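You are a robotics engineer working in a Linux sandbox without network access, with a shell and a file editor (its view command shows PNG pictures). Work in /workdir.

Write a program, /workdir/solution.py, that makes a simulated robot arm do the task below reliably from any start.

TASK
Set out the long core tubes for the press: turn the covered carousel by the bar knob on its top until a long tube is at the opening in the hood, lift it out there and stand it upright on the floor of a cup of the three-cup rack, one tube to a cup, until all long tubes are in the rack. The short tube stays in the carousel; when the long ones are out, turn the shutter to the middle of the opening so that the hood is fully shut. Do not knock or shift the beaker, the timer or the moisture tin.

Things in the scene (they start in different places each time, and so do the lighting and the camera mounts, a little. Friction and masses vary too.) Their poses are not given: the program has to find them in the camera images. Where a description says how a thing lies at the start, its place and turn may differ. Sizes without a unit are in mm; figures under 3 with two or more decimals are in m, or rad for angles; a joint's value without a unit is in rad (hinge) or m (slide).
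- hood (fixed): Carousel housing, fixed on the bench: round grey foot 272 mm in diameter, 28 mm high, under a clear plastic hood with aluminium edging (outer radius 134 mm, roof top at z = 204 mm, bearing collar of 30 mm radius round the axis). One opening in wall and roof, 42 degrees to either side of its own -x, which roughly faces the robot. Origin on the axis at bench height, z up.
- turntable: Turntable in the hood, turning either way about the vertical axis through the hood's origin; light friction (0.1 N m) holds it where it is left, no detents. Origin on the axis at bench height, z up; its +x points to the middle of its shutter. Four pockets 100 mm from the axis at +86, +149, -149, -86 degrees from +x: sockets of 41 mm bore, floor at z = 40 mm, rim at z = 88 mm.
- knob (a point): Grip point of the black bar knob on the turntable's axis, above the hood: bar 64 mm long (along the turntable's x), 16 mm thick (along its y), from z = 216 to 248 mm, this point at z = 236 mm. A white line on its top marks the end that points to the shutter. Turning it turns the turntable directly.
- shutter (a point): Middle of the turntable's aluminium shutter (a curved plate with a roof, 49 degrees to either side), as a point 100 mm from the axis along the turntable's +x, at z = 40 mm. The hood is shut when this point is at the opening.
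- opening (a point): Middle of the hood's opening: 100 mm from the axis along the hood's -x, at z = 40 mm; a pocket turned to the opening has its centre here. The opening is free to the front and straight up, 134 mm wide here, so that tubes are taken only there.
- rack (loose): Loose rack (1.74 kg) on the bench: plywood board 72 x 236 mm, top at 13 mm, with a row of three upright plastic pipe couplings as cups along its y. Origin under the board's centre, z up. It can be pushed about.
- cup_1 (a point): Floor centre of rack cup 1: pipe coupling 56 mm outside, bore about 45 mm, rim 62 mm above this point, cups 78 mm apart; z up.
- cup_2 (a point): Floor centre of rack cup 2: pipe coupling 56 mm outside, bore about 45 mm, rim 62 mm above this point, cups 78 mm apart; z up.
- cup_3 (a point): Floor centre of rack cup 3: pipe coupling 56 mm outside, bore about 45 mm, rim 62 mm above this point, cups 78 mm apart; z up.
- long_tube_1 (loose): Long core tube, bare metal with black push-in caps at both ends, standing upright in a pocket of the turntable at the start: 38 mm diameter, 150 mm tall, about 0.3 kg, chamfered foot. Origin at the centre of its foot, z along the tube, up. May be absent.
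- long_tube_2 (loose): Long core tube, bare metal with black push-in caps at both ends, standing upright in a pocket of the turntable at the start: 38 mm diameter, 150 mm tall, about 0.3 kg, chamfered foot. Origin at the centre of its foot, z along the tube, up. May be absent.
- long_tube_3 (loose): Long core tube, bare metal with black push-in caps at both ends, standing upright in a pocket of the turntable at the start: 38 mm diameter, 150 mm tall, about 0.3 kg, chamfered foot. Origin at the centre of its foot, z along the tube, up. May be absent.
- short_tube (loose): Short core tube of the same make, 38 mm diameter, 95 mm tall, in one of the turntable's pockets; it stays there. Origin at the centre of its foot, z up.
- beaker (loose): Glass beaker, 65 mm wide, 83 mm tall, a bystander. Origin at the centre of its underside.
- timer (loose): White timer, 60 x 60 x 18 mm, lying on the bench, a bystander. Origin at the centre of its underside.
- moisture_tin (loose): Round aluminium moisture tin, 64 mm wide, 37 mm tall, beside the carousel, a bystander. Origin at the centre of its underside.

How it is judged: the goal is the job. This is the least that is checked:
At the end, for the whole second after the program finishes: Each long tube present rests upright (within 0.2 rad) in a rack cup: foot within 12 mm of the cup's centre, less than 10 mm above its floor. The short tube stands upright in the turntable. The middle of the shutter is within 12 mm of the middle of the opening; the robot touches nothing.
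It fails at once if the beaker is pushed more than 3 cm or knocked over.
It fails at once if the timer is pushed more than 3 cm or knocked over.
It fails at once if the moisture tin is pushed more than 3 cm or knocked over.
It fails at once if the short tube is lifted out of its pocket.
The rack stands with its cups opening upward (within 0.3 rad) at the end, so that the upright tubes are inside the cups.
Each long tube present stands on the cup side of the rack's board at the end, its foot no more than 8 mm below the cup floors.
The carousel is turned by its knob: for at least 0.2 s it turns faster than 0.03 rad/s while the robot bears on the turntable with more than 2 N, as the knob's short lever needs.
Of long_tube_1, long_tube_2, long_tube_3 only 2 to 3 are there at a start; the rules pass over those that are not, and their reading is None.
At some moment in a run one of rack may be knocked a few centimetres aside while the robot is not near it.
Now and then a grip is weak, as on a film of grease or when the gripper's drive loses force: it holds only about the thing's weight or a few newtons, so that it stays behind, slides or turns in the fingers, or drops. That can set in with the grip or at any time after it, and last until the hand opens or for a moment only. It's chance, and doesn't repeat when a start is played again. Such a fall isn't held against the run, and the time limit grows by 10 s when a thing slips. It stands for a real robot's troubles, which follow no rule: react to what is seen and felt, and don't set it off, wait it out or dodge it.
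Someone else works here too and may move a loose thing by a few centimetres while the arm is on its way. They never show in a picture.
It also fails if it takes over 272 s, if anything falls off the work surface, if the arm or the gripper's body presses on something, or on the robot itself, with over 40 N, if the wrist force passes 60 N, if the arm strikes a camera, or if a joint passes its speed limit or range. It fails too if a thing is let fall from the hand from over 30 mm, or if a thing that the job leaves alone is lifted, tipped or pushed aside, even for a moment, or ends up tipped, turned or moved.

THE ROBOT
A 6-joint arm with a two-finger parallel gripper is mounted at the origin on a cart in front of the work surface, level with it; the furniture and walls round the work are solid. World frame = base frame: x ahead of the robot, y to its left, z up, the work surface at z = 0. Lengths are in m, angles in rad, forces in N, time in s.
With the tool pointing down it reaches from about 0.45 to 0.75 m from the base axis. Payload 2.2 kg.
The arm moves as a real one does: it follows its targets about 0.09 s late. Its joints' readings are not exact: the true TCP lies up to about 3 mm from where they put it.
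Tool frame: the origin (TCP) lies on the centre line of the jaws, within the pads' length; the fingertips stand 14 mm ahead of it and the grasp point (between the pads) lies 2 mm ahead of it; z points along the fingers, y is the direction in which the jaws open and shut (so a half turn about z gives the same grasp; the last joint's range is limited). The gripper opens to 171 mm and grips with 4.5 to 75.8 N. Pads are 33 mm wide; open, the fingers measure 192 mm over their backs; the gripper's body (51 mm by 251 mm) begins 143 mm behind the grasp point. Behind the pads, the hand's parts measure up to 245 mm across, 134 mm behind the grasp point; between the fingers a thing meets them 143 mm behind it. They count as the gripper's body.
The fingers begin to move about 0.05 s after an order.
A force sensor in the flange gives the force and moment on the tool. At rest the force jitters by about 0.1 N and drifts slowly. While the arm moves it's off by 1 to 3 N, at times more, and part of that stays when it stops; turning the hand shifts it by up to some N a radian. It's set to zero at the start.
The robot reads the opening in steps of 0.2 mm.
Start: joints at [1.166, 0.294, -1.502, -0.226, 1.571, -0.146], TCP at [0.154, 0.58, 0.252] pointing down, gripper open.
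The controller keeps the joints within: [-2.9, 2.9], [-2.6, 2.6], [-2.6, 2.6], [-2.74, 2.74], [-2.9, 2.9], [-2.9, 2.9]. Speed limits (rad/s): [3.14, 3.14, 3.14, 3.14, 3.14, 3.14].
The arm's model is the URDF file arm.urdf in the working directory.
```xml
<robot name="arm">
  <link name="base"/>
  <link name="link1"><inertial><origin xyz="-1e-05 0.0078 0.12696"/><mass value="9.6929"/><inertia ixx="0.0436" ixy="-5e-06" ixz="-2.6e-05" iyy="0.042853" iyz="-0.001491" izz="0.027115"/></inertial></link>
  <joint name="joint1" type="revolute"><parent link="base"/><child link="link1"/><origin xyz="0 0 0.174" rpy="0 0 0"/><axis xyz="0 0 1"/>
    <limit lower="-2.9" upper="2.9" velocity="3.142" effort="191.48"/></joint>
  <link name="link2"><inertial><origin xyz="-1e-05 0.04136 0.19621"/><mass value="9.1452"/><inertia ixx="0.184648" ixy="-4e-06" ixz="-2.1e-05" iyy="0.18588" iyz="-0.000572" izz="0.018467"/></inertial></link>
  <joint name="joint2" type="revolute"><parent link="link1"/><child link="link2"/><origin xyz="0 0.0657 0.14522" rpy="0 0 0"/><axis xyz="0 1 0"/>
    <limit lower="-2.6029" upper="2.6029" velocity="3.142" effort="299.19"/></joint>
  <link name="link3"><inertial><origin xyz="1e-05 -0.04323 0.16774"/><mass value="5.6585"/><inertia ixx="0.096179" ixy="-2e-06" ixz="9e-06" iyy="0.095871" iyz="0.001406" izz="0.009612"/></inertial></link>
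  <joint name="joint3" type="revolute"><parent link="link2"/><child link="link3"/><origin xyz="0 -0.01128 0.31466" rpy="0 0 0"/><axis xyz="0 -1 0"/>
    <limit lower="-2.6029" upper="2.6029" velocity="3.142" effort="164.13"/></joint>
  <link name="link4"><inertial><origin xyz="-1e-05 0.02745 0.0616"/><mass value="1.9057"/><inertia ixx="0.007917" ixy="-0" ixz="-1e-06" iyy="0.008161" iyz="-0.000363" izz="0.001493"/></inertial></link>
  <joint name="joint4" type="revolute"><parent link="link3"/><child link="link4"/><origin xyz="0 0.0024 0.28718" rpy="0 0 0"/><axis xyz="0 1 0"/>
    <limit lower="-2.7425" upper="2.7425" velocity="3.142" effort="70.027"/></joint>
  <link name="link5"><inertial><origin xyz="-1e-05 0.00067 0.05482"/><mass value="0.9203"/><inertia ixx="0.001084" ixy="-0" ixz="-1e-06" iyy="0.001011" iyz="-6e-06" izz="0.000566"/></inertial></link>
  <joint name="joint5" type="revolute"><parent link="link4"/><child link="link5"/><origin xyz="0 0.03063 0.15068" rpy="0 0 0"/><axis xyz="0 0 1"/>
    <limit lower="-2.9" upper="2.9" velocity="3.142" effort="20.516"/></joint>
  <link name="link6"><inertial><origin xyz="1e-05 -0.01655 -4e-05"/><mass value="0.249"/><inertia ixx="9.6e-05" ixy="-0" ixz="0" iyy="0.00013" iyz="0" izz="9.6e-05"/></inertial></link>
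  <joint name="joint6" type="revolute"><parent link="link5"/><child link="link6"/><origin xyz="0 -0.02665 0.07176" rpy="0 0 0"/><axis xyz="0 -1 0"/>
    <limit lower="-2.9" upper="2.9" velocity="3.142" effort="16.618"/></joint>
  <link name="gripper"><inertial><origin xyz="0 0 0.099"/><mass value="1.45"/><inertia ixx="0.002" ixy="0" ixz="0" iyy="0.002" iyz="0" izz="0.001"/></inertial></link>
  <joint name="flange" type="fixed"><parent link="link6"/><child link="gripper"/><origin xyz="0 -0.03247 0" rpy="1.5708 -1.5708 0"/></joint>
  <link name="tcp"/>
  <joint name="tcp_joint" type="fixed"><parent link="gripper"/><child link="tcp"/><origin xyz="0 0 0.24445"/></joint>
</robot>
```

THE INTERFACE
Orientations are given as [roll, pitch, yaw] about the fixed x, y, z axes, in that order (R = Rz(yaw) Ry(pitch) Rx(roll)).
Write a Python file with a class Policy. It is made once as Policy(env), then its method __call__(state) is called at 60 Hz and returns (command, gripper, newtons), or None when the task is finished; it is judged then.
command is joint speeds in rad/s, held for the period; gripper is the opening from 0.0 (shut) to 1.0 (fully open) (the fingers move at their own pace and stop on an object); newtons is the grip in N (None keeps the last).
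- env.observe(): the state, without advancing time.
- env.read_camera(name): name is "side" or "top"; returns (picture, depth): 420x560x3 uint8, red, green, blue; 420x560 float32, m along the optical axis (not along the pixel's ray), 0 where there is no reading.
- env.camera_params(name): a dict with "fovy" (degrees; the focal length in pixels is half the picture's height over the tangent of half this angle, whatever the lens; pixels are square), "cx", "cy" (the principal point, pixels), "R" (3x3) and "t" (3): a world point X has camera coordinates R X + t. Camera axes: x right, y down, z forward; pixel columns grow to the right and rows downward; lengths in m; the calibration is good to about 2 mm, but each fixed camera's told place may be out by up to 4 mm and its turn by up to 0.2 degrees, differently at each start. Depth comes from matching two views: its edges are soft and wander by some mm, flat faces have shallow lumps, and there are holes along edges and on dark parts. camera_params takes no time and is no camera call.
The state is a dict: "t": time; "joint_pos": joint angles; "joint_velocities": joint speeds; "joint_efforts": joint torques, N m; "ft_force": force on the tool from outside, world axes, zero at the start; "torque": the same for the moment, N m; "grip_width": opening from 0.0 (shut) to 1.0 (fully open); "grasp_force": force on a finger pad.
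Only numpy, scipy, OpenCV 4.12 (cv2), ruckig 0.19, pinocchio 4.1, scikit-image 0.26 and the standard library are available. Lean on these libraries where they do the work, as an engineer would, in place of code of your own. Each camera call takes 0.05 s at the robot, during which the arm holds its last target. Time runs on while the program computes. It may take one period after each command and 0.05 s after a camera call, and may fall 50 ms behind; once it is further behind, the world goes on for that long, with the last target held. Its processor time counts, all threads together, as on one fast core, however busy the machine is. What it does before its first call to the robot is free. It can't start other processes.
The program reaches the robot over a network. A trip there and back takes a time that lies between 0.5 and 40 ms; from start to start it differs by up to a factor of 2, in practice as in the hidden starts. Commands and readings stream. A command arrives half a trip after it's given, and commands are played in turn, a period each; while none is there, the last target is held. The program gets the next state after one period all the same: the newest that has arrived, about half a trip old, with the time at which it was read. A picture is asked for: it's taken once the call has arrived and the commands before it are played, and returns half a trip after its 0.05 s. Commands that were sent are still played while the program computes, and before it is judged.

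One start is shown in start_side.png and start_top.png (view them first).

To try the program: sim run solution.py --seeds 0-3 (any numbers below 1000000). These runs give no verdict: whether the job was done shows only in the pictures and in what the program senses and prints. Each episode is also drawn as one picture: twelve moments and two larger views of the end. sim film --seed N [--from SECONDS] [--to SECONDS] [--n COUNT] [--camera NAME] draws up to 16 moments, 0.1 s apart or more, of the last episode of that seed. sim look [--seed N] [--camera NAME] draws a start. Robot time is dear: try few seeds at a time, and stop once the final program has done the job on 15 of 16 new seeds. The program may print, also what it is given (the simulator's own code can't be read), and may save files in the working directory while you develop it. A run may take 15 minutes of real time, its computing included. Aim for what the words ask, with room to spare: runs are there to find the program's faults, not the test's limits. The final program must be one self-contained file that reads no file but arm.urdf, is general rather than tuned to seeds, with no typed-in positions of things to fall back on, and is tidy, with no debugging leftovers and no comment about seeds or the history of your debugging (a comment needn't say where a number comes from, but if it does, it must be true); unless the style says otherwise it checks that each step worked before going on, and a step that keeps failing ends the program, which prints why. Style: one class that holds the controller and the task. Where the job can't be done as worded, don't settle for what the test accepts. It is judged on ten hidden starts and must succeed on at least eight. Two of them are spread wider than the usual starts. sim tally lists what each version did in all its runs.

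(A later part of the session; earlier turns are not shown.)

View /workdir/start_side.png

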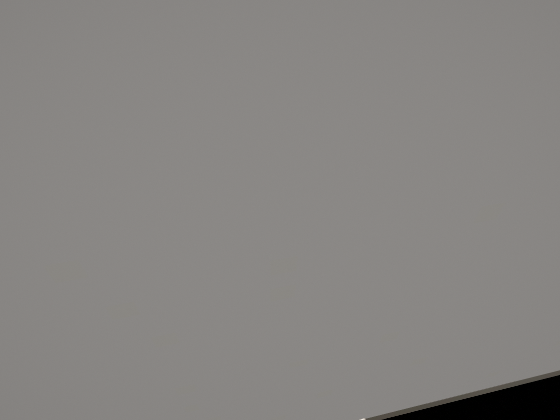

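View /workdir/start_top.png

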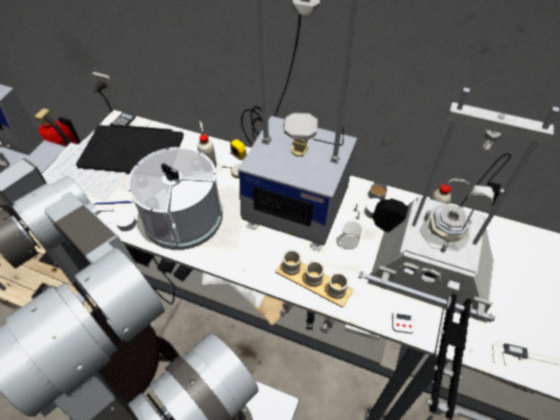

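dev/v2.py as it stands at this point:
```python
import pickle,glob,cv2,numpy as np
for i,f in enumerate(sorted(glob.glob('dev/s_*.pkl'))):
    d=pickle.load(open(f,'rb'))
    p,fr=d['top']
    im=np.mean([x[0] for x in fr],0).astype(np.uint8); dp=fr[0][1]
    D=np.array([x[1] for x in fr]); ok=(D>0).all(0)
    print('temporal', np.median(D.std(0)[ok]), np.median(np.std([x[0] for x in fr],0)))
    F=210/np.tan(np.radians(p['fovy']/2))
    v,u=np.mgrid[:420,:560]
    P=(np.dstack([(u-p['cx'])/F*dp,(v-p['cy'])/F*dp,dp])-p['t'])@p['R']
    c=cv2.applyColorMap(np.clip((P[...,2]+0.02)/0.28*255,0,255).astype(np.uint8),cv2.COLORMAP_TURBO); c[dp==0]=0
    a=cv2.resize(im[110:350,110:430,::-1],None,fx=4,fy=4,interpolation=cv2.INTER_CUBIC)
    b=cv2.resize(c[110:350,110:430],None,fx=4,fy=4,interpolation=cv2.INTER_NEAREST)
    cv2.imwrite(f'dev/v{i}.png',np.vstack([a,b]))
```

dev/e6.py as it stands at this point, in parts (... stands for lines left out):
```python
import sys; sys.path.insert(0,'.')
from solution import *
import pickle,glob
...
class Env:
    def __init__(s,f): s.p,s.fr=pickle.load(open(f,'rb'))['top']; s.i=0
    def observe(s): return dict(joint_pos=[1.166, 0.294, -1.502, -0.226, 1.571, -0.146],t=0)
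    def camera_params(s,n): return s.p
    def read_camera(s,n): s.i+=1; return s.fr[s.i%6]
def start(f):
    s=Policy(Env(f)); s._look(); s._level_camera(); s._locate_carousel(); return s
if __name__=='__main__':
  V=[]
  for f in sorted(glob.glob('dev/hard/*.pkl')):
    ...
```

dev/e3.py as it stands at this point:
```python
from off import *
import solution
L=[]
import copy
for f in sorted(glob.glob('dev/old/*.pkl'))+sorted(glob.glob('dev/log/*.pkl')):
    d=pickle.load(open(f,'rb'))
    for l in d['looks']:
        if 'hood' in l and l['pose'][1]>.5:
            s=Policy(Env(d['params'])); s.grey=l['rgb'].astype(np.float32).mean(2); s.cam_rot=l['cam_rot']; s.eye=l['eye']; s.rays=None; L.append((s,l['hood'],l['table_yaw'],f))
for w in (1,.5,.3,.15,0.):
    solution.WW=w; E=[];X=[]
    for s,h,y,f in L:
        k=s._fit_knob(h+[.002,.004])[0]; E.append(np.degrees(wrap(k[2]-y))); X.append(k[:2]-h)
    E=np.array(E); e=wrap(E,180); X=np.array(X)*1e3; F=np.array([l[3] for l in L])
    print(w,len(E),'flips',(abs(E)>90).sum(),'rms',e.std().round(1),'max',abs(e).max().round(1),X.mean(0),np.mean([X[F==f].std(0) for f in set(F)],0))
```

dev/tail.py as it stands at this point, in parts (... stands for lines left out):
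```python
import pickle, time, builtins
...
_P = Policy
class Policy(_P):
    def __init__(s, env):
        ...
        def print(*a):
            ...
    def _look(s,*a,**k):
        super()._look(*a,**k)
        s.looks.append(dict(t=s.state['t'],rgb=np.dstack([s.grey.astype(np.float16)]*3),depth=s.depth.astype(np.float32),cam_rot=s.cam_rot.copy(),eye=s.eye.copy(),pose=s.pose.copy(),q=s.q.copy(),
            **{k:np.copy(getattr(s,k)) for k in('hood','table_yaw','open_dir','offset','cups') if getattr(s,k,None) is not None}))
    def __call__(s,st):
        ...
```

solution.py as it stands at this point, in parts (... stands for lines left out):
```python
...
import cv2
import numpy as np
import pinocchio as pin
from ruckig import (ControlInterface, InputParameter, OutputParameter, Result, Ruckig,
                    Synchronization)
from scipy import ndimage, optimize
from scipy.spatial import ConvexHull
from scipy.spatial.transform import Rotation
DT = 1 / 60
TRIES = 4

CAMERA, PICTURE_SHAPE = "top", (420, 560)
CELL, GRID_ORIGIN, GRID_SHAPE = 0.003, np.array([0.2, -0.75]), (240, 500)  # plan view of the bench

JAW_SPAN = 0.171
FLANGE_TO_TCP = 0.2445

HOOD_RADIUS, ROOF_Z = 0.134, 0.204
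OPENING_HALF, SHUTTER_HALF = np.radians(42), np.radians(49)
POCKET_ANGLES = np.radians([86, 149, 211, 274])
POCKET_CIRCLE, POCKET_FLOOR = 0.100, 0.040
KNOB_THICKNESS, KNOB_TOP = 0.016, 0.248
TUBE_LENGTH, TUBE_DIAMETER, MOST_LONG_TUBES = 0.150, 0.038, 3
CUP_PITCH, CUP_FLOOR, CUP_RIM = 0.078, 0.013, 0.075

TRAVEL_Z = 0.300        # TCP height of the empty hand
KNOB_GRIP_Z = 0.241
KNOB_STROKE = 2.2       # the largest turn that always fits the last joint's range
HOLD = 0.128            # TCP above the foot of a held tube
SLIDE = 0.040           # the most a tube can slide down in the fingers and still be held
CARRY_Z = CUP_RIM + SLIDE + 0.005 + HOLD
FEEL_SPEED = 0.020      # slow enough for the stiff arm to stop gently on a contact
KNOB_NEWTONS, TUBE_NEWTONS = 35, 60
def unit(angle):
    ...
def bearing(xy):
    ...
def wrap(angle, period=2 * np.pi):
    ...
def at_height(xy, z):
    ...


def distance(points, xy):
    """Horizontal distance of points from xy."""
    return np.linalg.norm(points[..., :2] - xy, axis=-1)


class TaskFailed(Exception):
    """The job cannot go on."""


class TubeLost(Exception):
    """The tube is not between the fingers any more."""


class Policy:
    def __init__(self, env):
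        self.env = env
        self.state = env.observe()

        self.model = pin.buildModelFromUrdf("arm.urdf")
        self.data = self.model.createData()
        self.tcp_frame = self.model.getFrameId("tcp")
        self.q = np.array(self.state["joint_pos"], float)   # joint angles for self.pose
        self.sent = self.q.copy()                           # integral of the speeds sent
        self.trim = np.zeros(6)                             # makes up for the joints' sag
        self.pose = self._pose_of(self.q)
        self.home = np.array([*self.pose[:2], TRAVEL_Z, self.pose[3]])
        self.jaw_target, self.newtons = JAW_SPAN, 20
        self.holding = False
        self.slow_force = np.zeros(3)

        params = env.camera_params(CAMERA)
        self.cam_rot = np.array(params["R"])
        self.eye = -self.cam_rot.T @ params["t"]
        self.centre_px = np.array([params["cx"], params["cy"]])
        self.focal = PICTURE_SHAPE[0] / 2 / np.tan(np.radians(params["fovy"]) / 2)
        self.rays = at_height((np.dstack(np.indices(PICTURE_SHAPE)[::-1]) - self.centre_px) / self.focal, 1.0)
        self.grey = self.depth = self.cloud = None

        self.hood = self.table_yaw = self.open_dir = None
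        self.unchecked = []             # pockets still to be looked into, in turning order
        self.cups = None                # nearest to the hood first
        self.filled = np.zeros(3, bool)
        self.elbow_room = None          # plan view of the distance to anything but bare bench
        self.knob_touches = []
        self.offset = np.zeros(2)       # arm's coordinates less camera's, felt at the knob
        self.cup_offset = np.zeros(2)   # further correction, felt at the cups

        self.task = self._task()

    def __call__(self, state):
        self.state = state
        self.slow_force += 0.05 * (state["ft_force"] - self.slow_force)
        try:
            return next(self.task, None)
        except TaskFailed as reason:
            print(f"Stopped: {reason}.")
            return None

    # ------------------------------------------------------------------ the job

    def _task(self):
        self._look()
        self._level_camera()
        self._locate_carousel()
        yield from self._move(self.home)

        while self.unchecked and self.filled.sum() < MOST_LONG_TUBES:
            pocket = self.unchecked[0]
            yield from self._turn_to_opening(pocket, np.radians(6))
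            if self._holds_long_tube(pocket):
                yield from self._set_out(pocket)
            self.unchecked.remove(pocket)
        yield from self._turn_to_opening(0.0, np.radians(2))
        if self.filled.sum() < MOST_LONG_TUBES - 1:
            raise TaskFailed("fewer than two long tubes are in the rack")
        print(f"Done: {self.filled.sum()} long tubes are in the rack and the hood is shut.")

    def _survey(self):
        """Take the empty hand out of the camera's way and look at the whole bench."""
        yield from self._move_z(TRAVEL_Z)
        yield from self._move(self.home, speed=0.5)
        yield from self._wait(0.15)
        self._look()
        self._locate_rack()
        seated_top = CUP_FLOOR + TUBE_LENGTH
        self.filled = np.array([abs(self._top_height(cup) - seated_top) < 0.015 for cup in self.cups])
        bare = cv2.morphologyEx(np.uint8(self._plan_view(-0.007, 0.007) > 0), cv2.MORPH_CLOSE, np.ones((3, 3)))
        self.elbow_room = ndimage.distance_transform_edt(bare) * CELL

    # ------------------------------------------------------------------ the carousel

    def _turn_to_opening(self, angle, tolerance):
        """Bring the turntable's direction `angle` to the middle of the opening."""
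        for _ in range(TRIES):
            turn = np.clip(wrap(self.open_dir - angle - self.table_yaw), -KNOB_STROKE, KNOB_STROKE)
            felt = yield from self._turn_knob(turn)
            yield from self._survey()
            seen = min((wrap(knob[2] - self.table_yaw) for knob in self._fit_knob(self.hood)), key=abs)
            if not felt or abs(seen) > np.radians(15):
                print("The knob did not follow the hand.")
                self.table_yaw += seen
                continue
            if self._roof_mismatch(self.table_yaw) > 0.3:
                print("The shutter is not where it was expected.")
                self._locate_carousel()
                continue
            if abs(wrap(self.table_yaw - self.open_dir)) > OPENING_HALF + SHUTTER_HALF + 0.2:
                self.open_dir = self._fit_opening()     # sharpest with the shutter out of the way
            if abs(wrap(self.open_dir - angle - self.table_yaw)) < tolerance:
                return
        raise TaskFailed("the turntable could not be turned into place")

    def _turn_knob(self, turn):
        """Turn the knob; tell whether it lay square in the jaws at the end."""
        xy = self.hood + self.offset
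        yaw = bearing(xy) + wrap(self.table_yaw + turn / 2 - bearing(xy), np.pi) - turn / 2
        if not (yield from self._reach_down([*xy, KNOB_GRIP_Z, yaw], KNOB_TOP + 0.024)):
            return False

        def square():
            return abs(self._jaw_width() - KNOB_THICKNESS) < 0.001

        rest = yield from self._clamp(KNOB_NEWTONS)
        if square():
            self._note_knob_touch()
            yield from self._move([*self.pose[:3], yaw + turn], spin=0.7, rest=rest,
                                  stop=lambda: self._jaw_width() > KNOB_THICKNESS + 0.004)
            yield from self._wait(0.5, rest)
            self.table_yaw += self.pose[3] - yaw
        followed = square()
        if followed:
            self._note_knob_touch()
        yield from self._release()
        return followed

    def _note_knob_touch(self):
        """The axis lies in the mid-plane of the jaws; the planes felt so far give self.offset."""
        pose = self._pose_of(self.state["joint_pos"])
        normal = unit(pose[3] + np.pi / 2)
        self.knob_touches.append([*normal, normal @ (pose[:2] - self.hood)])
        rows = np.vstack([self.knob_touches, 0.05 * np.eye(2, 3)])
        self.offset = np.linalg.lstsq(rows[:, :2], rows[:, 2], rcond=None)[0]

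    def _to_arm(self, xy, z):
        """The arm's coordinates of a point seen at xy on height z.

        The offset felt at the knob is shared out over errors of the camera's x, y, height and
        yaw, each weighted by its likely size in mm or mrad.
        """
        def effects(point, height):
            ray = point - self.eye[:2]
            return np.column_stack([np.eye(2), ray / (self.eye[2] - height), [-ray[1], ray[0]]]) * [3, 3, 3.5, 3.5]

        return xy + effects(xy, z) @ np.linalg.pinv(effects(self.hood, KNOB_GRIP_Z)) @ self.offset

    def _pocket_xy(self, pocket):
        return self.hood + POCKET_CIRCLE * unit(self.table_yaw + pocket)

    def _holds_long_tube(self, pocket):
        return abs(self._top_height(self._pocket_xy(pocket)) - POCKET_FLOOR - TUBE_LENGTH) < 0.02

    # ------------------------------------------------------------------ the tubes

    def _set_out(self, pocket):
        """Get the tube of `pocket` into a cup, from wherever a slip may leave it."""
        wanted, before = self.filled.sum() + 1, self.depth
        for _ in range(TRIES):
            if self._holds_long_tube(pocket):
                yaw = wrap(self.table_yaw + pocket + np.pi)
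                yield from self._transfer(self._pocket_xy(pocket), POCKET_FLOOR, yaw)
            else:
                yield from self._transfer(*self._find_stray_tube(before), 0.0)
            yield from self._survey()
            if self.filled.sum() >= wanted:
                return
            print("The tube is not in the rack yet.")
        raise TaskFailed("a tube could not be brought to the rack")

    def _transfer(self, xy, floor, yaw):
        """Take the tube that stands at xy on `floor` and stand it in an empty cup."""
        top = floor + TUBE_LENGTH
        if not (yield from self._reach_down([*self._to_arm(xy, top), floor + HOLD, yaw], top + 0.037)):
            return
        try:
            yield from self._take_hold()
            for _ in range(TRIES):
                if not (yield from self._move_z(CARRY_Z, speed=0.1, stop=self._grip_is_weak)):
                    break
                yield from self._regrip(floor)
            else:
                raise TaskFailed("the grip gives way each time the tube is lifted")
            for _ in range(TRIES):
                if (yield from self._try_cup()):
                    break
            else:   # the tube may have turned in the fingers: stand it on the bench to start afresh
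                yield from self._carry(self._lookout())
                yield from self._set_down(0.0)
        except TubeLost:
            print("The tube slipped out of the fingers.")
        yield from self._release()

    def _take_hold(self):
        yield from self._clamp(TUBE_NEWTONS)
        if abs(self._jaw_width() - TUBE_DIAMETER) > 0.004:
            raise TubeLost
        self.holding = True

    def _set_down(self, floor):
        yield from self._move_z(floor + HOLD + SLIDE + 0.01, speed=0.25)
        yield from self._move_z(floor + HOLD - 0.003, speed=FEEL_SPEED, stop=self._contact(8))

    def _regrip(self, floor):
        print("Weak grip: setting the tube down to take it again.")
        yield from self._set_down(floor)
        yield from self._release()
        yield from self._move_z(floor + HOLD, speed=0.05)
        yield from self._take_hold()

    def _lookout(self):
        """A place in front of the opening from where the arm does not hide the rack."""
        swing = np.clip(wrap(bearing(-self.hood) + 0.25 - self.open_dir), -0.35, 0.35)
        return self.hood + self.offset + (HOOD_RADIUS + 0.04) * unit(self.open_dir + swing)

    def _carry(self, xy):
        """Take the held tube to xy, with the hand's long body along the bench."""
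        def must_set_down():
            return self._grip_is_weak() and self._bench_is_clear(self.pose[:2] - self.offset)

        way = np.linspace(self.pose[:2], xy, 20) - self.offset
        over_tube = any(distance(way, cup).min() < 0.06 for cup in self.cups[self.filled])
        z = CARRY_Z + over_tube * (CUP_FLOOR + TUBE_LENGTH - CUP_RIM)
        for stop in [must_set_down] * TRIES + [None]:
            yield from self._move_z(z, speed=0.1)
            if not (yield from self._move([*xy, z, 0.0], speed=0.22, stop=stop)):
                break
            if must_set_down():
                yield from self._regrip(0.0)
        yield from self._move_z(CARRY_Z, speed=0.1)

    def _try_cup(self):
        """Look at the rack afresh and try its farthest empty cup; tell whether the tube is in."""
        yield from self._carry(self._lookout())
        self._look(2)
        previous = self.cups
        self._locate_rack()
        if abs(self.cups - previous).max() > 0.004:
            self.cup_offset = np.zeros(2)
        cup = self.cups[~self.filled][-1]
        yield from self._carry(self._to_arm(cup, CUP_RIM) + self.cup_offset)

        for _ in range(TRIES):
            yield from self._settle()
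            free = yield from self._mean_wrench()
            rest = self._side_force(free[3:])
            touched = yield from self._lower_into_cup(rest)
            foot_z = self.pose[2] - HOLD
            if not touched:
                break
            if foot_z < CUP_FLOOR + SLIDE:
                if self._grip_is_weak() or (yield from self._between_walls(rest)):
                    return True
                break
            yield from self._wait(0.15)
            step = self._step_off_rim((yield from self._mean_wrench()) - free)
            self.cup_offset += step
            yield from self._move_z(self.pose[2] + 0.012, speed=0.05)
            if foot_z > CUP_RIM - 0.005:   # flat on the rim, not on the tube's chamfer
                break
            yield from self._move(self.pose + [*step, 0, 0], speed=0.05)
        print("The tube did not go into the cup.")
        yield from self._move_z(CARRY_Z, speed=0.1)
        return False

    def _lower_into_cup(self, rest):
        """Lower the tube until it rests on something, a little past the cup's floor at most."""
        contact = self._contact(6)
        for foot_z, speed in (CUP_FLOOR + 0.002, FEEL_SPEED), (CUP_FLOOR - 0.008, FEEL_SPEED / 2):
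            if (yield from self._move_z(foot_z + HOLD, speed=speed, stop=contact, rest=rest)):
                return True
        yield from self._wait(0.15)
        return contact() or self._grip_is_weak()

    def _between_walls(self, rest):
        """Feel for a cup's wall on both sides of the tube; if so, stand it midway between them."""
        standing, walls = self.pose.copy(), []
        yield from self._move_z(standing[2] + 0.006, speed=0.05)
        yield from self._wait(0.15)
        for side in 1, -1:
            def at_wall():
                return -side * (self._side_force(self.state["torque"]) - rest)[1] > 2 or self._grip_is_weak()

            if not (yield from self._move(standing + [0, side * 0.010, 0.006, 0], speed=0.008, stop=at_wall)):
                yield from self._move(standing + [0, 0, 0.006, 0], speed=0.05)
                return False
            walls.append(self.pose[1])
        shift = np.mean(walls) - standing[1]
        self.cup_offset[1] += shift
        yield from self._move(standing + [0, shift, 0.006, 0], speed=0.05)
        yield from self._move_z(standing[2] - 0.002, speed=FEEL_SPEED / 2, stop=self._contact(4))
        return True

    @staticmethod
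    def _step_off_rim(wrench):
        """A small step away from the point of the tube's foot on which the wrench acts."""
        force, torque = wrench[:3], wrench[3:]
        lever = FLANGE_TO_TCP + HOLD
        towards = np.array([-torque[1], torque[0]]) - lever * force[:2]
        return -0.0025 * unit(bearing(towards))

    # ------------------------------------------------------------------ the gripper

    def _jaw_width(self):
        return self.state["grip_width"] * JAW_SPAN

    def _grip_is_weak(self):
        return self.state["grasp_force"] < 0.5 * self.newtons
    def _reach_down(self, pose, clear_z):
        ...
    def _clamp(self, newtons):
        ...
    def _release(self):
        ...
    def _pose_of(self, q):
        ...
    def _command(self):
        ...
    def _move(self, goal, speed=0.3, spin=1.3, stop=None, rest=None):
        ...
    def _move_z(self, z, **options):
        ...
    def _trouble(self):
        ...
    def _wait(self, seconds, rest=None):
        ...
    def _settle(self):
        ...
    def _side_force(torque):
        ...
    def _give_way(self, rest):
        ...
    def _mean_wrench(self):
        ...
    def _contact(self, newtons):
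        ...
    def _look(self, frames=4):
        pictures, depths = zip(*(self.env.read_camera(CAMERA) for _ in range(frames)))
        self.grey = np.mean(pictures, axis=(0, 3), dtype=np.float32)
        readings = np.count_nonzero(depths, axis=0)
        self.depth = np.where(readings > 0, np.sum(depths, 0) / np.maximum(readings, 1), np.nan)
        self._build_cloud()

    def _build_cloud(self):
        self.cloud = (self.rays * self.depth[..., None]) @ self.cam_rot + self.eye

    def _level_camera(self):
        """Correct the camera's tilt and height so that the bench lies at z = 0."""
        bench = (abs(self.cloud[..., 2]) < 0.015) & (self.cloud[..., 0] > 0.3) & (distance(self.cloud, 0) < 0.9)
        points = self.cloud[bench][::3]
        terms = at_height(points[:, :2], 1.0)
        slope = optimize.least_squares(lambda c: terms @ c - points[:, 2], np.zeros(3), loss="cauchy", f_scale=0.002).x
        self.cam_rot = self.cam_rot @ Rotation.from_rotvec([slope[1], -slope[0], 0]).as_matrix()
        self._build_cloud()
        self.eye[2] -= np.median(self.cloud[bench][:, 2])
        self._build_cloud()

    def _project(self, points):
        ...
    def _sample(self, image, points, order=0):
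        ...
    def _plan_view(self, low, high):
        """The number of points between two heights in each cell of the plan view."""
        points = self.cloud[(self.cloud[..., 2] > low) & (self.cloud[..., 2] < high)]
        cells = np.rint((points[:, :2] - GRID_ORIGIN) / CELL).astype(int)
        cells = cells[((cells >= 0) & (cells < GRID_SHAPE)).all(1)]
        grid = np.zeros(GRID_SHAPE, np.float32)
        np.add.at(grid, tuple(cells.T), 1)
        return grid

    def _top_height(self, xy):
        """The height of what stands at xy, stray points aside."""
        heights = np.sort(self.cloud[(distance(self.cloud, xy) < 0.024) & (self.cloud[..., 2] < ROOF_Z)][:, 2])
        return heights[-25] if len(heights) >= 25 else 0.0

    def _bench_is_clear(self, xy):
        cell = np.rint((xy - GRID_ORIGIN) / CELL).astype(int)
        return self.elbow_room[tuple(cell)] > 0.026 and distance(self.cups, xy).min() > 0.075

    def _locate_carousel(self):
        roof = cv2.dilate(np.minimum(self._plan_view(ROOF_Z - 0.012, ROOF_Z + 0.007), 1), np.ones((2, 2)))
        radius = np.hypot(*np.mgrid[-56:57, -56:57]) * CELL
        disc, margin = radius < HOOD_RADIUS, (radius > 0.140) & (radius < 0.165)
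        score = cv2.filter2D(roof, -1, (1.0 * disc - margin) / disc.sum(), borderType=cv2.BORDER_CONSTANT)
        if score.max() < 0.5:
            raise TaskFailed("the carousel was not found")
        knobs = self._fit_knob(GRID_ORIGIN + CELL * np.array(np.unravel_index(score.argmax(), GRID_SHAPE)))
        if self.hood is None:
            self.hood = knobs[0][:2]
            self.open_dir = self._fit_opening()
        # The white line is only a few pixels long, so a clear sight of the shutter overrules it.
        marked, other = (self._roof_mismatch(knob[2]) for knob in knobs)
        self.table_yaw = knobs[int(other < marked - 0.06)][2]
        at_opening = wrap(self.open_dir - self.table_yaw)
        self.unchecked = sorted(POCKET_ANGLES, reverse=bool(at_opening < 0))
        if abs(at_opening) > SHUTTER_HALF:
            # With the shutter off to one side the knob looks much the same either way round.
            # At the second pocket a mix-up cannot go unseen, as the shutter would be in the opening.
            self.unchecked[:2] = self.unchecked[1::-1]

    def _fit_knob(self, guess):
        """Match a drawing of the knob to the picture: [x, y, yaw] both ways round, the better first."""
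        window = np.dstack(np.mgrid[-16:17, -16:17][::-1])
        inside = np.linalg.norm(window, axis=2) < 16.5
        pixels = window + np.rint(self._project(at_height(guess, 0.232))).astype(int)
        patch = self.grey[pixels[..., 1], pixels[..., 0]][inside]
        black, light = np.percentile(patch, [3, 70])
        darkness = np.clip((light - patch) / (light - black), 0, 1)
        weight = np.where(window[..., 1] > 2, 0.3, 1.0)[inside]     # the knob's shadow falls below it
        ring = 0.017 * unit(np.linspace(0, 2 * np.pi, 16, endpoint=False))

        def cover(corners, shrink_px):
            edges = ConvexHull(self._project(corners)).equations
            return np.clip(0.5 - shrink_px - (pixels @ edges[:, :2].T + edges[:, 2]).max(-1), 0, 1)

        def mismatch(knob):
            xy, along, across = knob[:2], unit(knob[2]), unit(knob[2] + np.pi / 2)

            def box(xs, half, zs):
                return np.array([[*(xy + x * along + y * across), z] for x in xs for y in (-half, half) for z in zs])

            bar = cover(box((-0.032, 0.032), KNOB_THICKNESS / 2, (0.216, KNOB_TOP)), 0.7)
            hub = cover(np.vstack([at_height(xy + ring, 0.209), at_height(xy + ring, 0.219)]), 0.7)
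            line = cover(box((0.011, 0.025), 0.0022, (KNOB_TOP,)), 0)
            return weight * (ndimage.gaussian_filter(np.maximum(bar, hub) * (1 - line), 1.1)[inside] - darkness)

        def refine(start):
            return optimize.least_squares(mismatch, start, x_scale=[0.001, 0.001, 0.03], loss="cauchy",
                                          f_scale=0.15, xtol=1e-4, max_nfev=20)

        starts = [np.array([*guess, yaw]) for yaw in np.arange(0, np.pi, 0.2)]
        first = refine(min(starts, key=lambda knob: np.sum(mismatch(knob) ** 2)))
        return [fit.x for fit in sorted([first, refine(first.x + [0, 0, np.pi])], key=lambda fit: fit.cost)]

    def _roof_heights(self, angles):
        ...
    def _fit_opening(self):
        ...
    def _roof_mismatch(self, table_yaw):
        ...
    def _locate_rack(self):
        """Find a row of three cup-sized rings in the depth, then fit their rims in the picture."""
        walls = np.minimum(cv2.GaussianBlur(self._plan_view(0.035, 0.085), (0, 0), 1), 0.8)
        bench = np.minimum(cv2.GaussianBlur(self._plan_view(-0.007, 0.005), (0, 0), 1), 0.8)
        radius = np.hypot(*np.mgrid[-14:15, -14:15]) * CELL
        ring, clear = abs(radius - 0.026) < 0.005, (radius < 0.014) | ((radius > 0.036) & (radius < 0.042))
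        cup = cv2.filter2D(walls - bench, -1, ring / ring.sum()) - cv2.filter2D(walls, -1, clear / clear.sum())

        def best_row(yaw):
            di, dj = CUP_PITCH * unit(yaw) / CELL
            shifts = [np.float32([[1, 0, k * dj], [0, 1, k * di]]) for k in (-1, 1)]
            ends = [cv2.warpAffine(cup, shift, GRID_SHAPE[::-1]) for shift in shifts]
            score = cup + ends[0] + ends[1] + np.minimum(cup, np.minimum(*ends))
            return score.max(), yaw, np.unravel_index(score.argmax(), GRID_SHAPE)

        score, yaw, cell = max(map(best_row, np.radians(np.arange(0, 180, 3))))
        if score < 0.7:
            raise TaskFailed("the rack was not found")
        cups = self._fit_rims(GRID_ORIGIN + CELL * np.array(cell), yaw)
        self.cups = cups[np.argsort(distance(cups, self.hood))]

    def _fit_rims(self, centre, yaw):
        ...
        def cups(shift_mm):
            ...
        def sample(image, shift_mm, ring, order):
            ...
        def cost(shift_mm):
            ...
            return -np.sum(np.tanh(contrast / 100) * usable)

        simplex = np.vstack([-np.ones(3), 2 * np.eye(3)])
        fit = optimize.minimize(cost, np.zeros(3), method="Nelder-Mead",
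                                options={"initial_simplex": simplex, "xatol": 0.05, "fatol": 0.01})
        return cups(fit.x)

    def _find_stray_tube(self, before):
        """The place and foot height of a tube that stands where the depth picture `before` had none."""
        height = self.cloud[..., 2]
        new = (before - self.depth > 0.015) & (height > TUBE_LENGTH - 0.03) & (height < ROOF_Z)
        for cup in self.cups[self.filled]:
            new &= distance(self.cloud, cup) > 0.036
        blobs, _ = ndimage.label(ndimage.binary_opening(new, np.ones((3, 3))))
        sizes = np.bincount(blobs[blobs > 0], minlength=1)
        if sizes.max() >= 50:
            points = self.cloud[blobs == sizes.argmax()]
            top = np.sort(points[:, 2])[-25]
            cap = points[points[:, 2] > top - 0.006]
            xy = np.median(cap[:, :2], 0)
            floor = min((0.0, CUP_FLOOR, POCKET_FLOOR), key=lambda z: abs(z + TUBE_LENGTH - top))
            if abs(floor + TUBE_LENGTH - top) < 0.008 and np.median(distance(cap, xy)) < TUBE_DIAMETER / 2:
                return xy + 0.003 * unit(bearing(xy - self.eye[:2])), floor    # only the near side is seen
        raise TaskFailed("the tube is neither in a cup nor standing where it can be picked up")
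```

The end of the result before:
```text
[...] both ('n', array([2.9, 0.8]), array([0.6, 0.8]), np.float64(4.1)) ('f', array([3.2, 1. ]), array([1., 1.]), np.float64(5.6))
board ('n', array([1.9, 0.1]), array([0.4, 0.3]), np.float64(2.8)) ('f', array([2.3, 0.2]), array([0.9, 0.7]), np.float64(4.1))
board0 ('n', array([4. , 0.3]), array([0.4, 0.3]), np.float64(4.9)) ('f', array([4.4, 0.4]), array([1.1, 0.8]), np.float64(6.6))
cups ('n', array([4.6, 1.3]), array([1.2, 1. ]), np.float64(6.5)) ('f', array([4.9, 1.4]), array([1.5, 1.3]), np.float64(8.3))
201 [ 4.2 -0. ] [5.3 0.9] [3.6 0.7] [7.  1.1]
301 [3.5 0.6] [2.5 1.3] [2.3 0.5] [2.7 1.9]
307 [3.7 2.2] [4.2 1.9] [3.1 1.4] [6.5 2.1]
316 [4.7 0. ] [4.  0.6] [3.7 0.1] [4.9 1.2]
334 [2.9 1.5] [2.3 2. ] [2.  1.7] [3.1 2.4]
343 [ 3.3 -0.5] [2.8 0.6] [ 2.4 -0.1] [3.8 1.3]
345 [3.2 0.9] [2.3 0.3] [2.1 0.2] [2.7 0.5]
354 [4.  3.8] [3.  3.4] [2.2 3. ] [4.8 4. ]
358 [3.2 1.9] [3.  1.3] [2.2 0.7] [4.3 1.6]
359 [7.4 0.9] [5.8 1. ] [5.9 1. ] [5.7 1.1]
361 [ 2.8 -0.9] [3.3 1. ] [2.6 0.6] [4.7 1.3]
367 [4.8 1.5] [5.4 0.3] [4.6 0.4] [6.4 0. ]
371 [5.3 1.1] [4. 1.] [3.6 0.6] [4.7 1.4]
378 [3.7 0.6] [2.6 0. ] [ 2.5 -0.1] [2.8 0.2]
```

```bash
cd /workdir; cp solution.py dev/v2.py; python - <<'E'
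s=open('solution.py').read()
def rep(a,b):
    global s
    assert s.count(a)==1,(a,s.count(a))
    s=s.replace(a,b)
def between(a,b,new):
    global s
    i=s.index(a); j=s.index(b,i); s=s[:i]+new+s[j:]

# ---- rack fit
rep('''        self.grey = np.mean(pictures, axis=(0, 3), dtype=np.float32)
''','''        self.rgb = np.mean(pictures, axis=0, dtype=np.float32)
''')
rep("self.grey = self.depth = self.cloud = None","self.rgb = self.depth = self.cloud = None")
rep("patch = self.grey[pixels[..., 1], pixels[..., 0]][inside]","patch = self.rgb[pixels[..., 1], pixels[..., 0]][inside].mean(1)")
rep("then fit their rims in the picture","then fit the rack in the picture")
between("        cups = self._fit_rims(","    def _find_stray_tube",'''        if self.cups is not None and unit(yaw) @ (self.cups[2] - self.cups[0]) < 0:
            yaw += np.pi    # the cups keep their numbers
        self.cups = self._fit_rack(GRID_ORIGIN + CELL * np.array(cell), yaw)

    def _fit_rack(self, centre, yaw):
        """The cups' places, from the contrast along the rims and along the board's outline.

        A rim is lighter than the wall seen next to it: the outer one in front, else the inner.
        In low light that fades, while the board stays more yellow than the bench in any shade.
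        """
        def to_world(points, shift_mm):
            along = yaw + shift_mm[2] / 1000 / CUP_PITCH
            return centre + shift_mm[:2] / 1000 + points @ unit(along + np.array([0, np.pi / 2]))

        def sample(image, points, z, shift_mm=np.zeros(3), order=0):
            return self._sample(image, at_height(to_world(points, shift_mm), z), order)

        to_camera = unit(bearing(self.eye[:2] - centre) - yaw)
        cups = CUP_PITCH * np.array([[-1, 0], [0, 0], [1, 0]])
        spokes = unit(np.radians(np.arange(0, 360, 6)))
        in_front = spokes @ to_camera > 0.5
        rim = cups[:, None] + 0.0253 * spokes
        wall = cups[:, None] + np.where(in_front, 0.0309, 0.0197)[:, None] * spokes
        hidden = sample(self.cloud[..., 2], rim, CUP_RIM) > CUP_RIM + 0.02
        rim_seen = ~hidden & (in_front | (hidden.mean(1, keepdims=True) < 0.1))

        sides = [(normal, along) for normal in np.array([[1, 0], [-1, 0], [0, 1], [0, -1]])
                 for along in np.arange(-1, 1, 0.004 / (BOARD_HALF @ abs(normal[::-1])))[2:-1]]
        outward = np.array([normal for normal, _ in sides])
        outline = BOARD_HALF * np.array([normal + along * normal[::-1] for normal, along in sides])
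        outline_z = np.where(outward @ to_camera > 0, 0.0075, CUP_FLOOR)    # near sides show some of their face
        outline_seen = ~(sample(self.cloud[..., 2], outline - 0.004 * outward, outline_z) > 0.035)

        grey = ndimage.spline_filter(self.rgb.mean(2))
        yellow = ndimage.spline_filter((self.rgb[..., 0] - self.rgb[..., 2]) / (self.rgb.sum(2) + 1))

        def cost(shift_mm):
            lighter = sample(grey, rim, CUP_RIM, shift_mm, 3) - sample(grey, wall, CUP_RIM, shift_mm, 3)
            board, bench = (sample(yellow, outline + d * outward, outline_z, shift_mm, 3) for d in (-0.003, 0.003))
            return -np.sum(np.tanh(lighter / 100) * rim_seen) - 3 * np.tanh((board - bench) / 0.15) @ outline_seen

        simplex = np.vstack([-np.ones(3), 2 * np.eye(3)])
        fit = optimize.minimize(cost, np.zeros(3), method="Nelder-Mead",
                                options={"initial_simplex": simplex, "xatol": 0.05, "fatol": 0.01})
        return to_world(cups, fit.x)

''')
rep('''CUP_PITCH, CUP_FLOOR, CUP_RIM = 0.078, 0.013, 0.075
''','''CUP_PITCH, CUP_FLOOR, CUP_RIM = 0.078, 0.013, 0.075
BOARD_HALF = np.array([0.118, 0.036])
''')
rep('''        self.cups = None                # nearest to the hood first
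''','''        self.cups = None
''')

# ---- planning
rep('''FLANGE_TO_TCP = 0.2445
''','''FLANGE_TO_TCP = 0.2445
# Outlines as upright cylinders: (lowest point above the TCP, places along the jaw axis, radius).
HAND_PARTS = [(-0.020, (-0.020, 0.020), 0.020),                 # fingers
              (0.126, np.linspace(-0.105, 0.105, 9), 0.029),    # body
              (0.185, (0.0,), 0.050)]                           # wrist
TUBE_PART = (-0.150, (0.0,), 0.019)
REACH = 0.42, 0.70
''')
rep('''        self._locate_carousel()
        yield from self._move(self.home)
''','''        self._map_obstacles()
        self._locate_carousel()
        yield from self._move(self.home)
''')
rep('''        yield from self._move(self.home, speed=0.5)
''','''        for pose in self._route(self.home):
            yield from self._move(pose, speed=0.5)
''')
rep("self._transfer(*self._find_stray_tube(before), 0.0)","self._transfer(xy, floor, self._best_pose(xy + self.offset, floor + HOLD)[0][3])")
rep('''                yield from self._transfer(xy, floor, self._best''','''                xy, floor = self._find_stray_tube(before)
                yield from self._transfer(xy, floor, self._best''')
rep('''        self.elbow_room = None          # plan view of the distance to anything but bare bench
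''','''        self.heights = None             # plan view of the heights of things at the start
        self.room_above = {}            # height in mm: plan view of the distance to anything taller
        self.bare_room = None           # plan view of the distance to anything but bare bench
''')
rep("self.elbow_room = ndimage","self.bare_room = ndimage")
rep('''            for _ in range(TRIES):
                if (yield from self._try_cup()):''','''            if distance(xy, self.hood) < HOOD_RADIUS:
                yield from self._carry_straight(self._lookout())
            for _ in range(TRIES):
                if (yield from self._try_cup()):''')
rep('''                yield from self._carry(self._lookout())
                yield from self._set_down(0.0)
''','''                yield from self._carry(self._clear_spot())
                yield from self._set_down(0.0)
''')
between("    def _lookout(","        for _ in range(TRIES):\n            yield from self._settle()",'''    def _lookout(self):
        """A carrying pose in front of the opening in which the arm does not hide the rack."""
        swing = np.clip(wrap(bearing(-self.hood) + 0.25 - self.open_dir), -0.35, 0.35)
        xy = self.hood + self.offset + (HOOD_RADIUS + 0.04) * unit(self.open_dir + swing)
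        return np.array([*xy, CARRY_Z, 0.0])

    def _carry(self, goal):
        """Take the held tube round the obstacles to goal, and over any racked tube in its way."""
        if np.allclose(goal, self.pose):
            return
        route = self._route(goal)
        way = np.linspace([self.pose, *route[:-1]], route, 20)
        if any(distance(way, cup + self.offset).min() < 0.06 for cup in self.cups[self.filled]):
            lift = [0, 0, CUP_FLOOR + TUBE_LENGTH - CUP_RIM - SLIDE / 2, 0]
            route = [pose + lift for pose in [self.pose, *route]] + [goal]
        for pose in route:
            yield from self._carry_straight(pose)

    def _carry_straight(self, goal):
        """Move the held tube; should the grip weaken over bare bench, set it down and take it again."""
        def must_set_down():
            return self._grip_is_weak() and self._can_set_down(self.pose)

        for _ in range(TRIES):
            if not (yield from self._move(goal, speed=0.22, stop=must_set_down)):
                return
            if must_set_down():
                z = self.pose[2]
                yield from self._regrip(0.0)
                yield from self._move_z(z, speed=0.1)
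        raise TaskFailed("the grip gives way each time the tube is carried")

    def _choose_cup(self):
        """The carrying pose over an empty cup. Far cups come first, unless the hand is cramped there."""
        def merit(option):
            pose, room = option
            return min(room, 0.005), distance(pose, 0) - pose[1]

        places = [self._to_arm(cup, CUP_RIM) + self.cup_offset for cup in self.cups[~self.filled]]
        pose, room = max((self._best_pose(xy, CUP_FLOOR + HOLD) for xy in places), key=merit)
        if room < -0.010:
            raise TaskFailed("there is no room for the hand at any empty cup")
        return np.array([*pose[:2], CARRY_Z, pose[3]])

    def _try_cup(self):
        """Look at the rack afresh and try one of its cups; tell whether the tube is in."""
        yield from self._carry(self._lookout())
        self._look(2)
        previous = self.cups
        self._locate_rack()
        if abs(self.cups - previous).max() > 0.004:
            self.cup_offset = np.zeros(2)
        yield from self._carry(self._choose_cup())

''')
between("        standing, walls = self.pose.copy(), []","        return True\n\n    @staticmethod\n    def _step_off",'''        standing_z, across, walls = self.pose[2], unit(self.pose[3] + np.pi / 2), []
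        yield from self._move_z(standing_z + 0.006, speed=0.05)
        yield from self._wait(0.15)
        start = self.pose.copy()
        for side in across, -across:    # along the jaw axis the tube cannot swing in the fingers
            def at_wall():
                return (rest - self._side_force(self.state["torque"])) @ side > 2 or self._grip_is_weak()

            if not (yield from self._move(start + [*(0.010 * side), 0, 0], speed=0.008, stop=at_wall)):
                yield from self._move(start, speed=0.05)
                return False
            walls.append(self.pose.copy())
        middle = np.mean(walls, 0)
        self.cup_offset += middle[:2] - start[:2]
        yield from self._move(middle, speed=0.05)
        yield from self._move_z(standing_z - 0.002, speed=FEEL_SPEED / 2, stop=self._contact(4))
''')
between("    def _bench_is_clear(","    def _locate_carousel(","")
rep('''        cells = np.rint((points[:, :2] - GRID_ORIGIN) / CELL).astype(int)
        cells = cells[((cells >= 0) & (cells < GRID_SHAPE)).all(1)]
        grid = np.zeros(GRID_SHAPE, np.float32)
        np.add.at(grid, tuple(cells.T), 1)
        return grid
''','''        grid = np.zeros(GRID_SHAPE, np.float32)
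        np.add.at(grid, cell_of(points), 1)
        grid[[0, -1]] = grid[:, [0, -1]] = 0
        return grid
''')
rep('''class TaskFailed(''','''def cell_of(points):
    """The plan view's indices for points; those outside it go to its border."""
    cells = np.clip(np.rint((points[..., :2] - GRID_ORIGIN) / CELL), 0, np.subtract(GRID_SHAPE, 1)).astype(int)
    return cells[..., 0], cells[..., 1]


class TaskFailed(''')
rep('''    # ------------------------------------------------------------------ the gripper
''','''    # ------------------------------------------------------------------ free space

    def _map_obstacles(self):
        """Note the heights of everything but the robot, which stands in front of the bench."""
        bench_front = np.percentile(self.cloud[self._bench_pixels()][:, 0], 1)
        points = self.cloud[self.cloud[..., 0] > bench_front]
        self.heights = np.zeros(GRID_SHAPE)
        np.maximum.at(self.heights, cell_of(points), points[:, 2])

    def _clearance(self, poses, z):
        """The horizontal gap between the obstacles and the hand, with any tube, for poses at height z."""
        parts = HAND_PARTS + [TUBE_PART] * int(self.holding and z >= CARRY_Z - 0.001)
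        xy, jaw_axis = poses[..., None, :2] - self.offset, unit(poses[..., None, 3] + np.pi / 2)
        gaps = []
        for lowest, places, radius in parts:
            level = round(1000 * (z + lowest))
            if level not in self.room_above:
                free = np.uint8(self.heights < level / 1000)
                self.room_above[level] = CELL * cv2.distanceTransform(free, cv2.DIST_L2, 5)
            gaps.append(self.room_above[level][cell_of(xy + np.c_[list(places)] * jaw_axis)].min(-1) - radius)
        return np.min(gaps, 0)

    def _best_pose(self, xy, z):
        """The pose at a place with the smallest turn of the hand that leaves it room, and that room."""
        poses = np.array([[*xy, z, yaw] for yaw in np.radians(np.arange(-80, 91, 10))])
        room = np.minimum(self._clearance(poses, z), 0.030)
        best = np.argmax(room - 0.002 * abs(poses[:, 3]))
        return poses[best], room[best]

    def _route(self, goal):
        """The poses on a short, clear way to goal at its height: straight, or round one corner."""
        def cost(*corners):
            way = np.concatenate([np.linspace(a, b, 30) for a, b in zip(corners, corners[1:])])
            gaps = self._clearance(way, goal[2])
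            length = np.linalg.norm(np.diff(way[..., :2], axis=0), axis=-1).sum(0)
            squeeze = np.maximum(0.030 - gaps, 0)
            return length + 20 * (squeeze.max(0) + squeeze.mean(0)), gaps.min(0)

        best_cost, gap = cost(self.pose, goal)
        route = [goal]
        if gap < 0.030:
            low, high = np.minimum(self.pose, goal) - 0.05, np.maximum(self.pose, goal) + 0.05
            vias = np.array([[x, y, goal[2], yaw] for x in np.arange(low[0], high[0], 0.025)
                             for y in np.arange(low[1], high[1], 0.025) for yaw in (self.pose[3], goal[3])
                             if REACH[0] < np.hypot(x, y) < REACH[1]])
            costs, gaps = cost(self.pose, vias, goal)
            if costs.min() + 0.1 < best_cost:
                route, gap = [vias[costs.argmin()], goal], gaps[costs.argmin()]
        if gap < -0.010:
            raise TaskFailed("there is no free way for the hand")
        return route

    def _can_set_down(self, poses):
        xy = poses[..., :2] - self.offset
        off_rack = np.min([distance(xy, cup) for cup in self.cups], 0) > 0.075
        return (self.bare_room[cell_of(xy)] > 0.026) & off_rack & (self._clearance(poses, HOLD) > 0)

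    def _clear_spot(self):
        """The carrying pose nearest to the lookout under which a tube can be set down."""
        lookout = self._lookout()
        poses = lookout + np.array([[x, y, 0, 0] for x in np.arange(-0.06, 0.07, 0.02)
                                    for y in np.arange(-0.5, 0.01, 0.02)])
        poses = poses[self._can_set_down(poses)]
        if not len(poses):
            raise TaskFailed("the tube goes into no cup and there is no place to set it down")
        return poses[distance(poses, lookout[:2]).argmin()]

    # ------------------------------------------------------------------ the gripper
''')
rep('''    def _level_camera(self):
        """Correct the camera's tilt and height so that the bench lies at z = 0."""
        bench = (abs(self.cloud[..., 2]) < 0.015) & (self.cloud[..., 0] > 0.3) & (distance(self.cloud, 0) < 0.9)
''','''    def _bench_pixels(self):
        return (abs(self.cloud[..., 2]) < 0.015) & (self.cloud[..., 0] > 0.3) & (distance(self.cloud, 0) < 0.9)

    def _level_camera(self):
        """Correct the camera's tilt and height so that the bench lies at z = 0."""
        bench = self._bench_pixels()
''')
open('solution.py','w').write(s)
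E
sed -i 's/rgb=np.dstack(\[s.grey.astype(np.float16)\]\*3)/rgb=s.rgb.astype(np.float16)/' dev/tail.py
cat > dev/e8.py <<'E'
from e6 import *
import time,off
sys.path.insert(0,'dev'); import v2
V=[]
for f in sorted(glob.glob('dev/s_*.pkl'))[:6]+sorted(glob.glob('dev/hard/*.pkl')):
    s=start(f); s._map_obstacles(); t=time.time(); s._locate_rack(); tr=time.time()-t
    s.grey=s.rgb.mean(2); old=v2.Policy._fit_rims(s,s.cups[1],bearing(s.cups[2]-s.cups[0]))
    print(f[-7:-4],'vs rim',(s.cups-old).mean(0)*1e3,'%.2f'%tr,end=' ')
    im=cv2.applyColorMap(np.clip(s.heights/.5*255,0,255).astype(np.uint8),cv2.COLORMAP_TURBO); im=cv2.resize(im,None,fx=2,fy=2,interpolation=0)
    px=lambda p:tuple(((p[:2]-GRID_ORIGIN)/CELL*2)[::-1].astype(int).tolist())
    for k in range(3):
        s.holding=True; s.pose=s._lookout(); t=time.time(); g=s._choose_cup(); r=s._route(g); t=time.time()-t
        i=distance(s.cups,g[:2]).argmin(); s.filled[i]=True
        for a,b in zip([s.pose]+r,r): cv2.line(im,px(a),px(b),(255,255,255))
        j=np.r_[unit(g[3]+np.pi/2)*.125,0,0]; cv2.line(im,px(g-j),px(g+j),(0,0,255))
        s.holding=False; s.pose=np.r_[g[:2],TRAVEL_Z,g[3]]; t2=time.time(); h=s._route(s.home); t2=time.time()-t2
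        for a,b in zip([s.pose]+h,h): cv2.line(im,px(a),px(b),(0,255,255))
        print('| %d yaw %3.0f room %2.0f legs %d %d t %.2f %.2f'%(i,np.degrees(g[3]),s._best_pose(g[:2],.141)[1]*1e3,len(r),len(h),t,t2),end='')
    print(); im=im[60:400,230:900][::-1,::-1].copy(); cv2.putText(im,f[-7:-4],(3,18),0,.6,(255,255,255),2)
    if f[-7:-4] in('201','367','301','361'): V.append(im)
cv2.imwrite('dev/k.png',np.vstack([np.hstack(V[:2]),np.hstack(V[2:])]))
E=[]
for f in sorted(glob.glob('dev/old/*.pkl'))[1:]:
    for s,l in off.looks(f):
        if l['pose'][1]>.2:
            s.cups=None; s._locate_rack(); E.append(s.cups-v2.Policy._fit_rims(s,s.cups[1],bearing(s.cups[2]-s.cups[0])))
E=np.array(E)*1e3; print(E.mean((0,1)),E.std((0,1)),abs(E).max())
E
python dev/e8.py
```

View /workdir/dev/k.png

```text
499 vs rim [ 0.3 -0.1] 0.13 | 0 yaw   0 room 30 legs 1 1 t 0.01 0.00| 1 yaw   0 room 30 legs 1 1 t 0.00 0.00| 2 yaw   0 room 30 legs 1 1 t 0.00 0.00
689 vs rim [-0. -0.] 0.13 | 0 yaw   0 room 30 legs 1 1 t 0.01 0.00| 1 yaw   0 room 30 legs 1 1 t 0.01 0.00| 2 yaw   0 room 30 legs 1 1 t 0.01 0.00
449 vs rim [0.6 0.1] 0.12 | 0 yaw   0 room 30 legs 1 1 t 0.01 0.00| 1 yaw   0 room 30 legs 1 1 t 0.01 0.00| 2 yaw   0 room 30 legs 1 1 t 0.01 0.00
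903 vs rim [ 0.1 -0.2] 0.13 | 0 yaw   0 room 30 legs 1 1 t 0.02 0.00| 1 yaw   0 room 30 legs 1 1 t 0.01 0.00| 2 yaw   0 room 30 legs 1 1 t 0.01 0.00
905 vs rim [-0. -0.] 0.14 | 0 yaw   0 room 30 legs 1 1 t 0.02 0.00| 1 yaw   0 room 30 legs 1 1 t 0.01 0.00| 2 yaw   0 room 30 legs 1 1 t 0.01 0.00
234 vs rim [ 0.3 -0. ] 0.13 | 0 yaw   0 room 30 legs 1 1 t 0.02 0.00| 1 yaw   0 room 30 legs 1 1 t 0.01 0.00| 2 yaw   0 room 30 legs 1 1 t 0.01 0.00
201 vs rim [0.7 0.2] 0.13 | 2 yaw  60 room 30 legs 2 1 t 0.03 0.00| 1 yaw   0 room 30 legs 1 1 t 0.00 0.00| 0 yaw   0 room 30 legs 1 1 t 0.00 0.00
301 vs rim [0.5 0. ] 0.12 | 0 yaw   0 room 30 legs 1 1 t 0.01 0.00| 1 yaw   0 room 30 legs 1 1 t 0.00 0.00| 2 yaw   0 room 30 legs 1 1 t 0.00 0.00
307 vs rim [1.  0.5] 0.12 | 0 yaw   0 room 30 legs 1 1 t 0.01 0.00| 1 yaw   0 room 30 legs 1 1 t 0.00 0.00| 2 yaw   0 room 30 legs 1 1 t 0.00 0.00
316 vs rim [ 1.4 -0.1] 0.12 | 0 yaw   0 room 30 legs 1 1 t 0.01 0.00| 1 yaw   0 room 30 legs 1 1 t 0.00 0.00| 2 yaw   0 room 30 legs 1 1 t 0.00 0.00
334 vs rim [0.2 0.7] 0.13 | 0 yaw   0 room 30 legs 1 1 t 0.01 0.00| 1 yaw   0 room 30 legs 1 1 t 0.00 0.00| 2 yaw   0 room 30 legs 1 1 t 0.00 0.00
343 vs rim [ 0.4 -0. ] 0.12 | 0 yaw   0 room 30 legs 1 1 t 0.02 0.00| 1 yaw   0 room 30 legs 1 1 t 0.01 0.00| 2 yaw   0 room 30 legs 1 1 t 0.01 0.00
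345 vs rim [ 0.2 -0.3] 0.12 | 0 yaw   0 room 30 legs 1 1 t 0.01 0.00| 1 yaw   0 room 30 legs 1 1 t 0.00 0.00| 2 yaw   0 room 30 legs 1 1 t 0.00 0.00
354 vs rim [0.5 1.4] 0.13 | 0 yaw   0 room 30 legs 1 1 t 0.01 0.00| 1 yaw   0 room 30 legs 1 1 t 0.00 0.00| 2 yaw   0 room 30 legs 1 1 t 0.00 0.00
358 vs rim [0.5 0.1] 0.12 | 0 yaw   0 room 30 legs 1 1 t 0.01 0.00| 1 yaw   0 room 30 legs 1 1 t 0.00 0.00| 2 yaw   0 room 30 legs 1 1 t 0.00 0.00
359 vs rim [3.3 0.5] 0.12 | 0 yaw   0 room 30 legs 1 1 t 0.02 0.00| 1 yaw   0 room 30 legs 1 1 t 0.01 0.00| 2 yaw   0 room 30 legs 1 1 t 0.01 0.00
361 vs rim [0.6 0.2] 0.14 | 0 yaw   0 room 30 legs 1 1 t 0.02 0.00| 1 yaw   0 room 30 legs 1 1 t 0.01 0.00| 2 yaw   0 room 30 legs 1 1 t 0.01 0.00
367 vs rim [1.2 0.3] 0.12 | 0 yaw -80 room 24 legs 2 2 t 0.03 0.04| 1 yaw  40 room 30 legs 2 1 t 0.02 0.00| 2 yaw   0 room 30 legs 1 1 t 0.00 0.00
371 vs rim [1.3 0.3] 0.15 | 0 yaw   0 room 30 legs 1 1 t 0.01 0.00| 1 yaw   0 room 30 legs 1 1 t 0.00 0.00| 2 yaw   0 room 30 legs 1 1 t 0.00 0.00
378 vs rim [ 0.7 -0.2] 0.15 | 0 yaw   0 room 30 legs 1 1 t 0.02 0.00| 1 yaw   0 room 30 legs 1 1 t 0.01 0.00| 2 yaw   0 room 30 legs 1 1 t 0.01 0.00
[0.5 0. ] [0.6 0.3] 2.1057267090972553
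```

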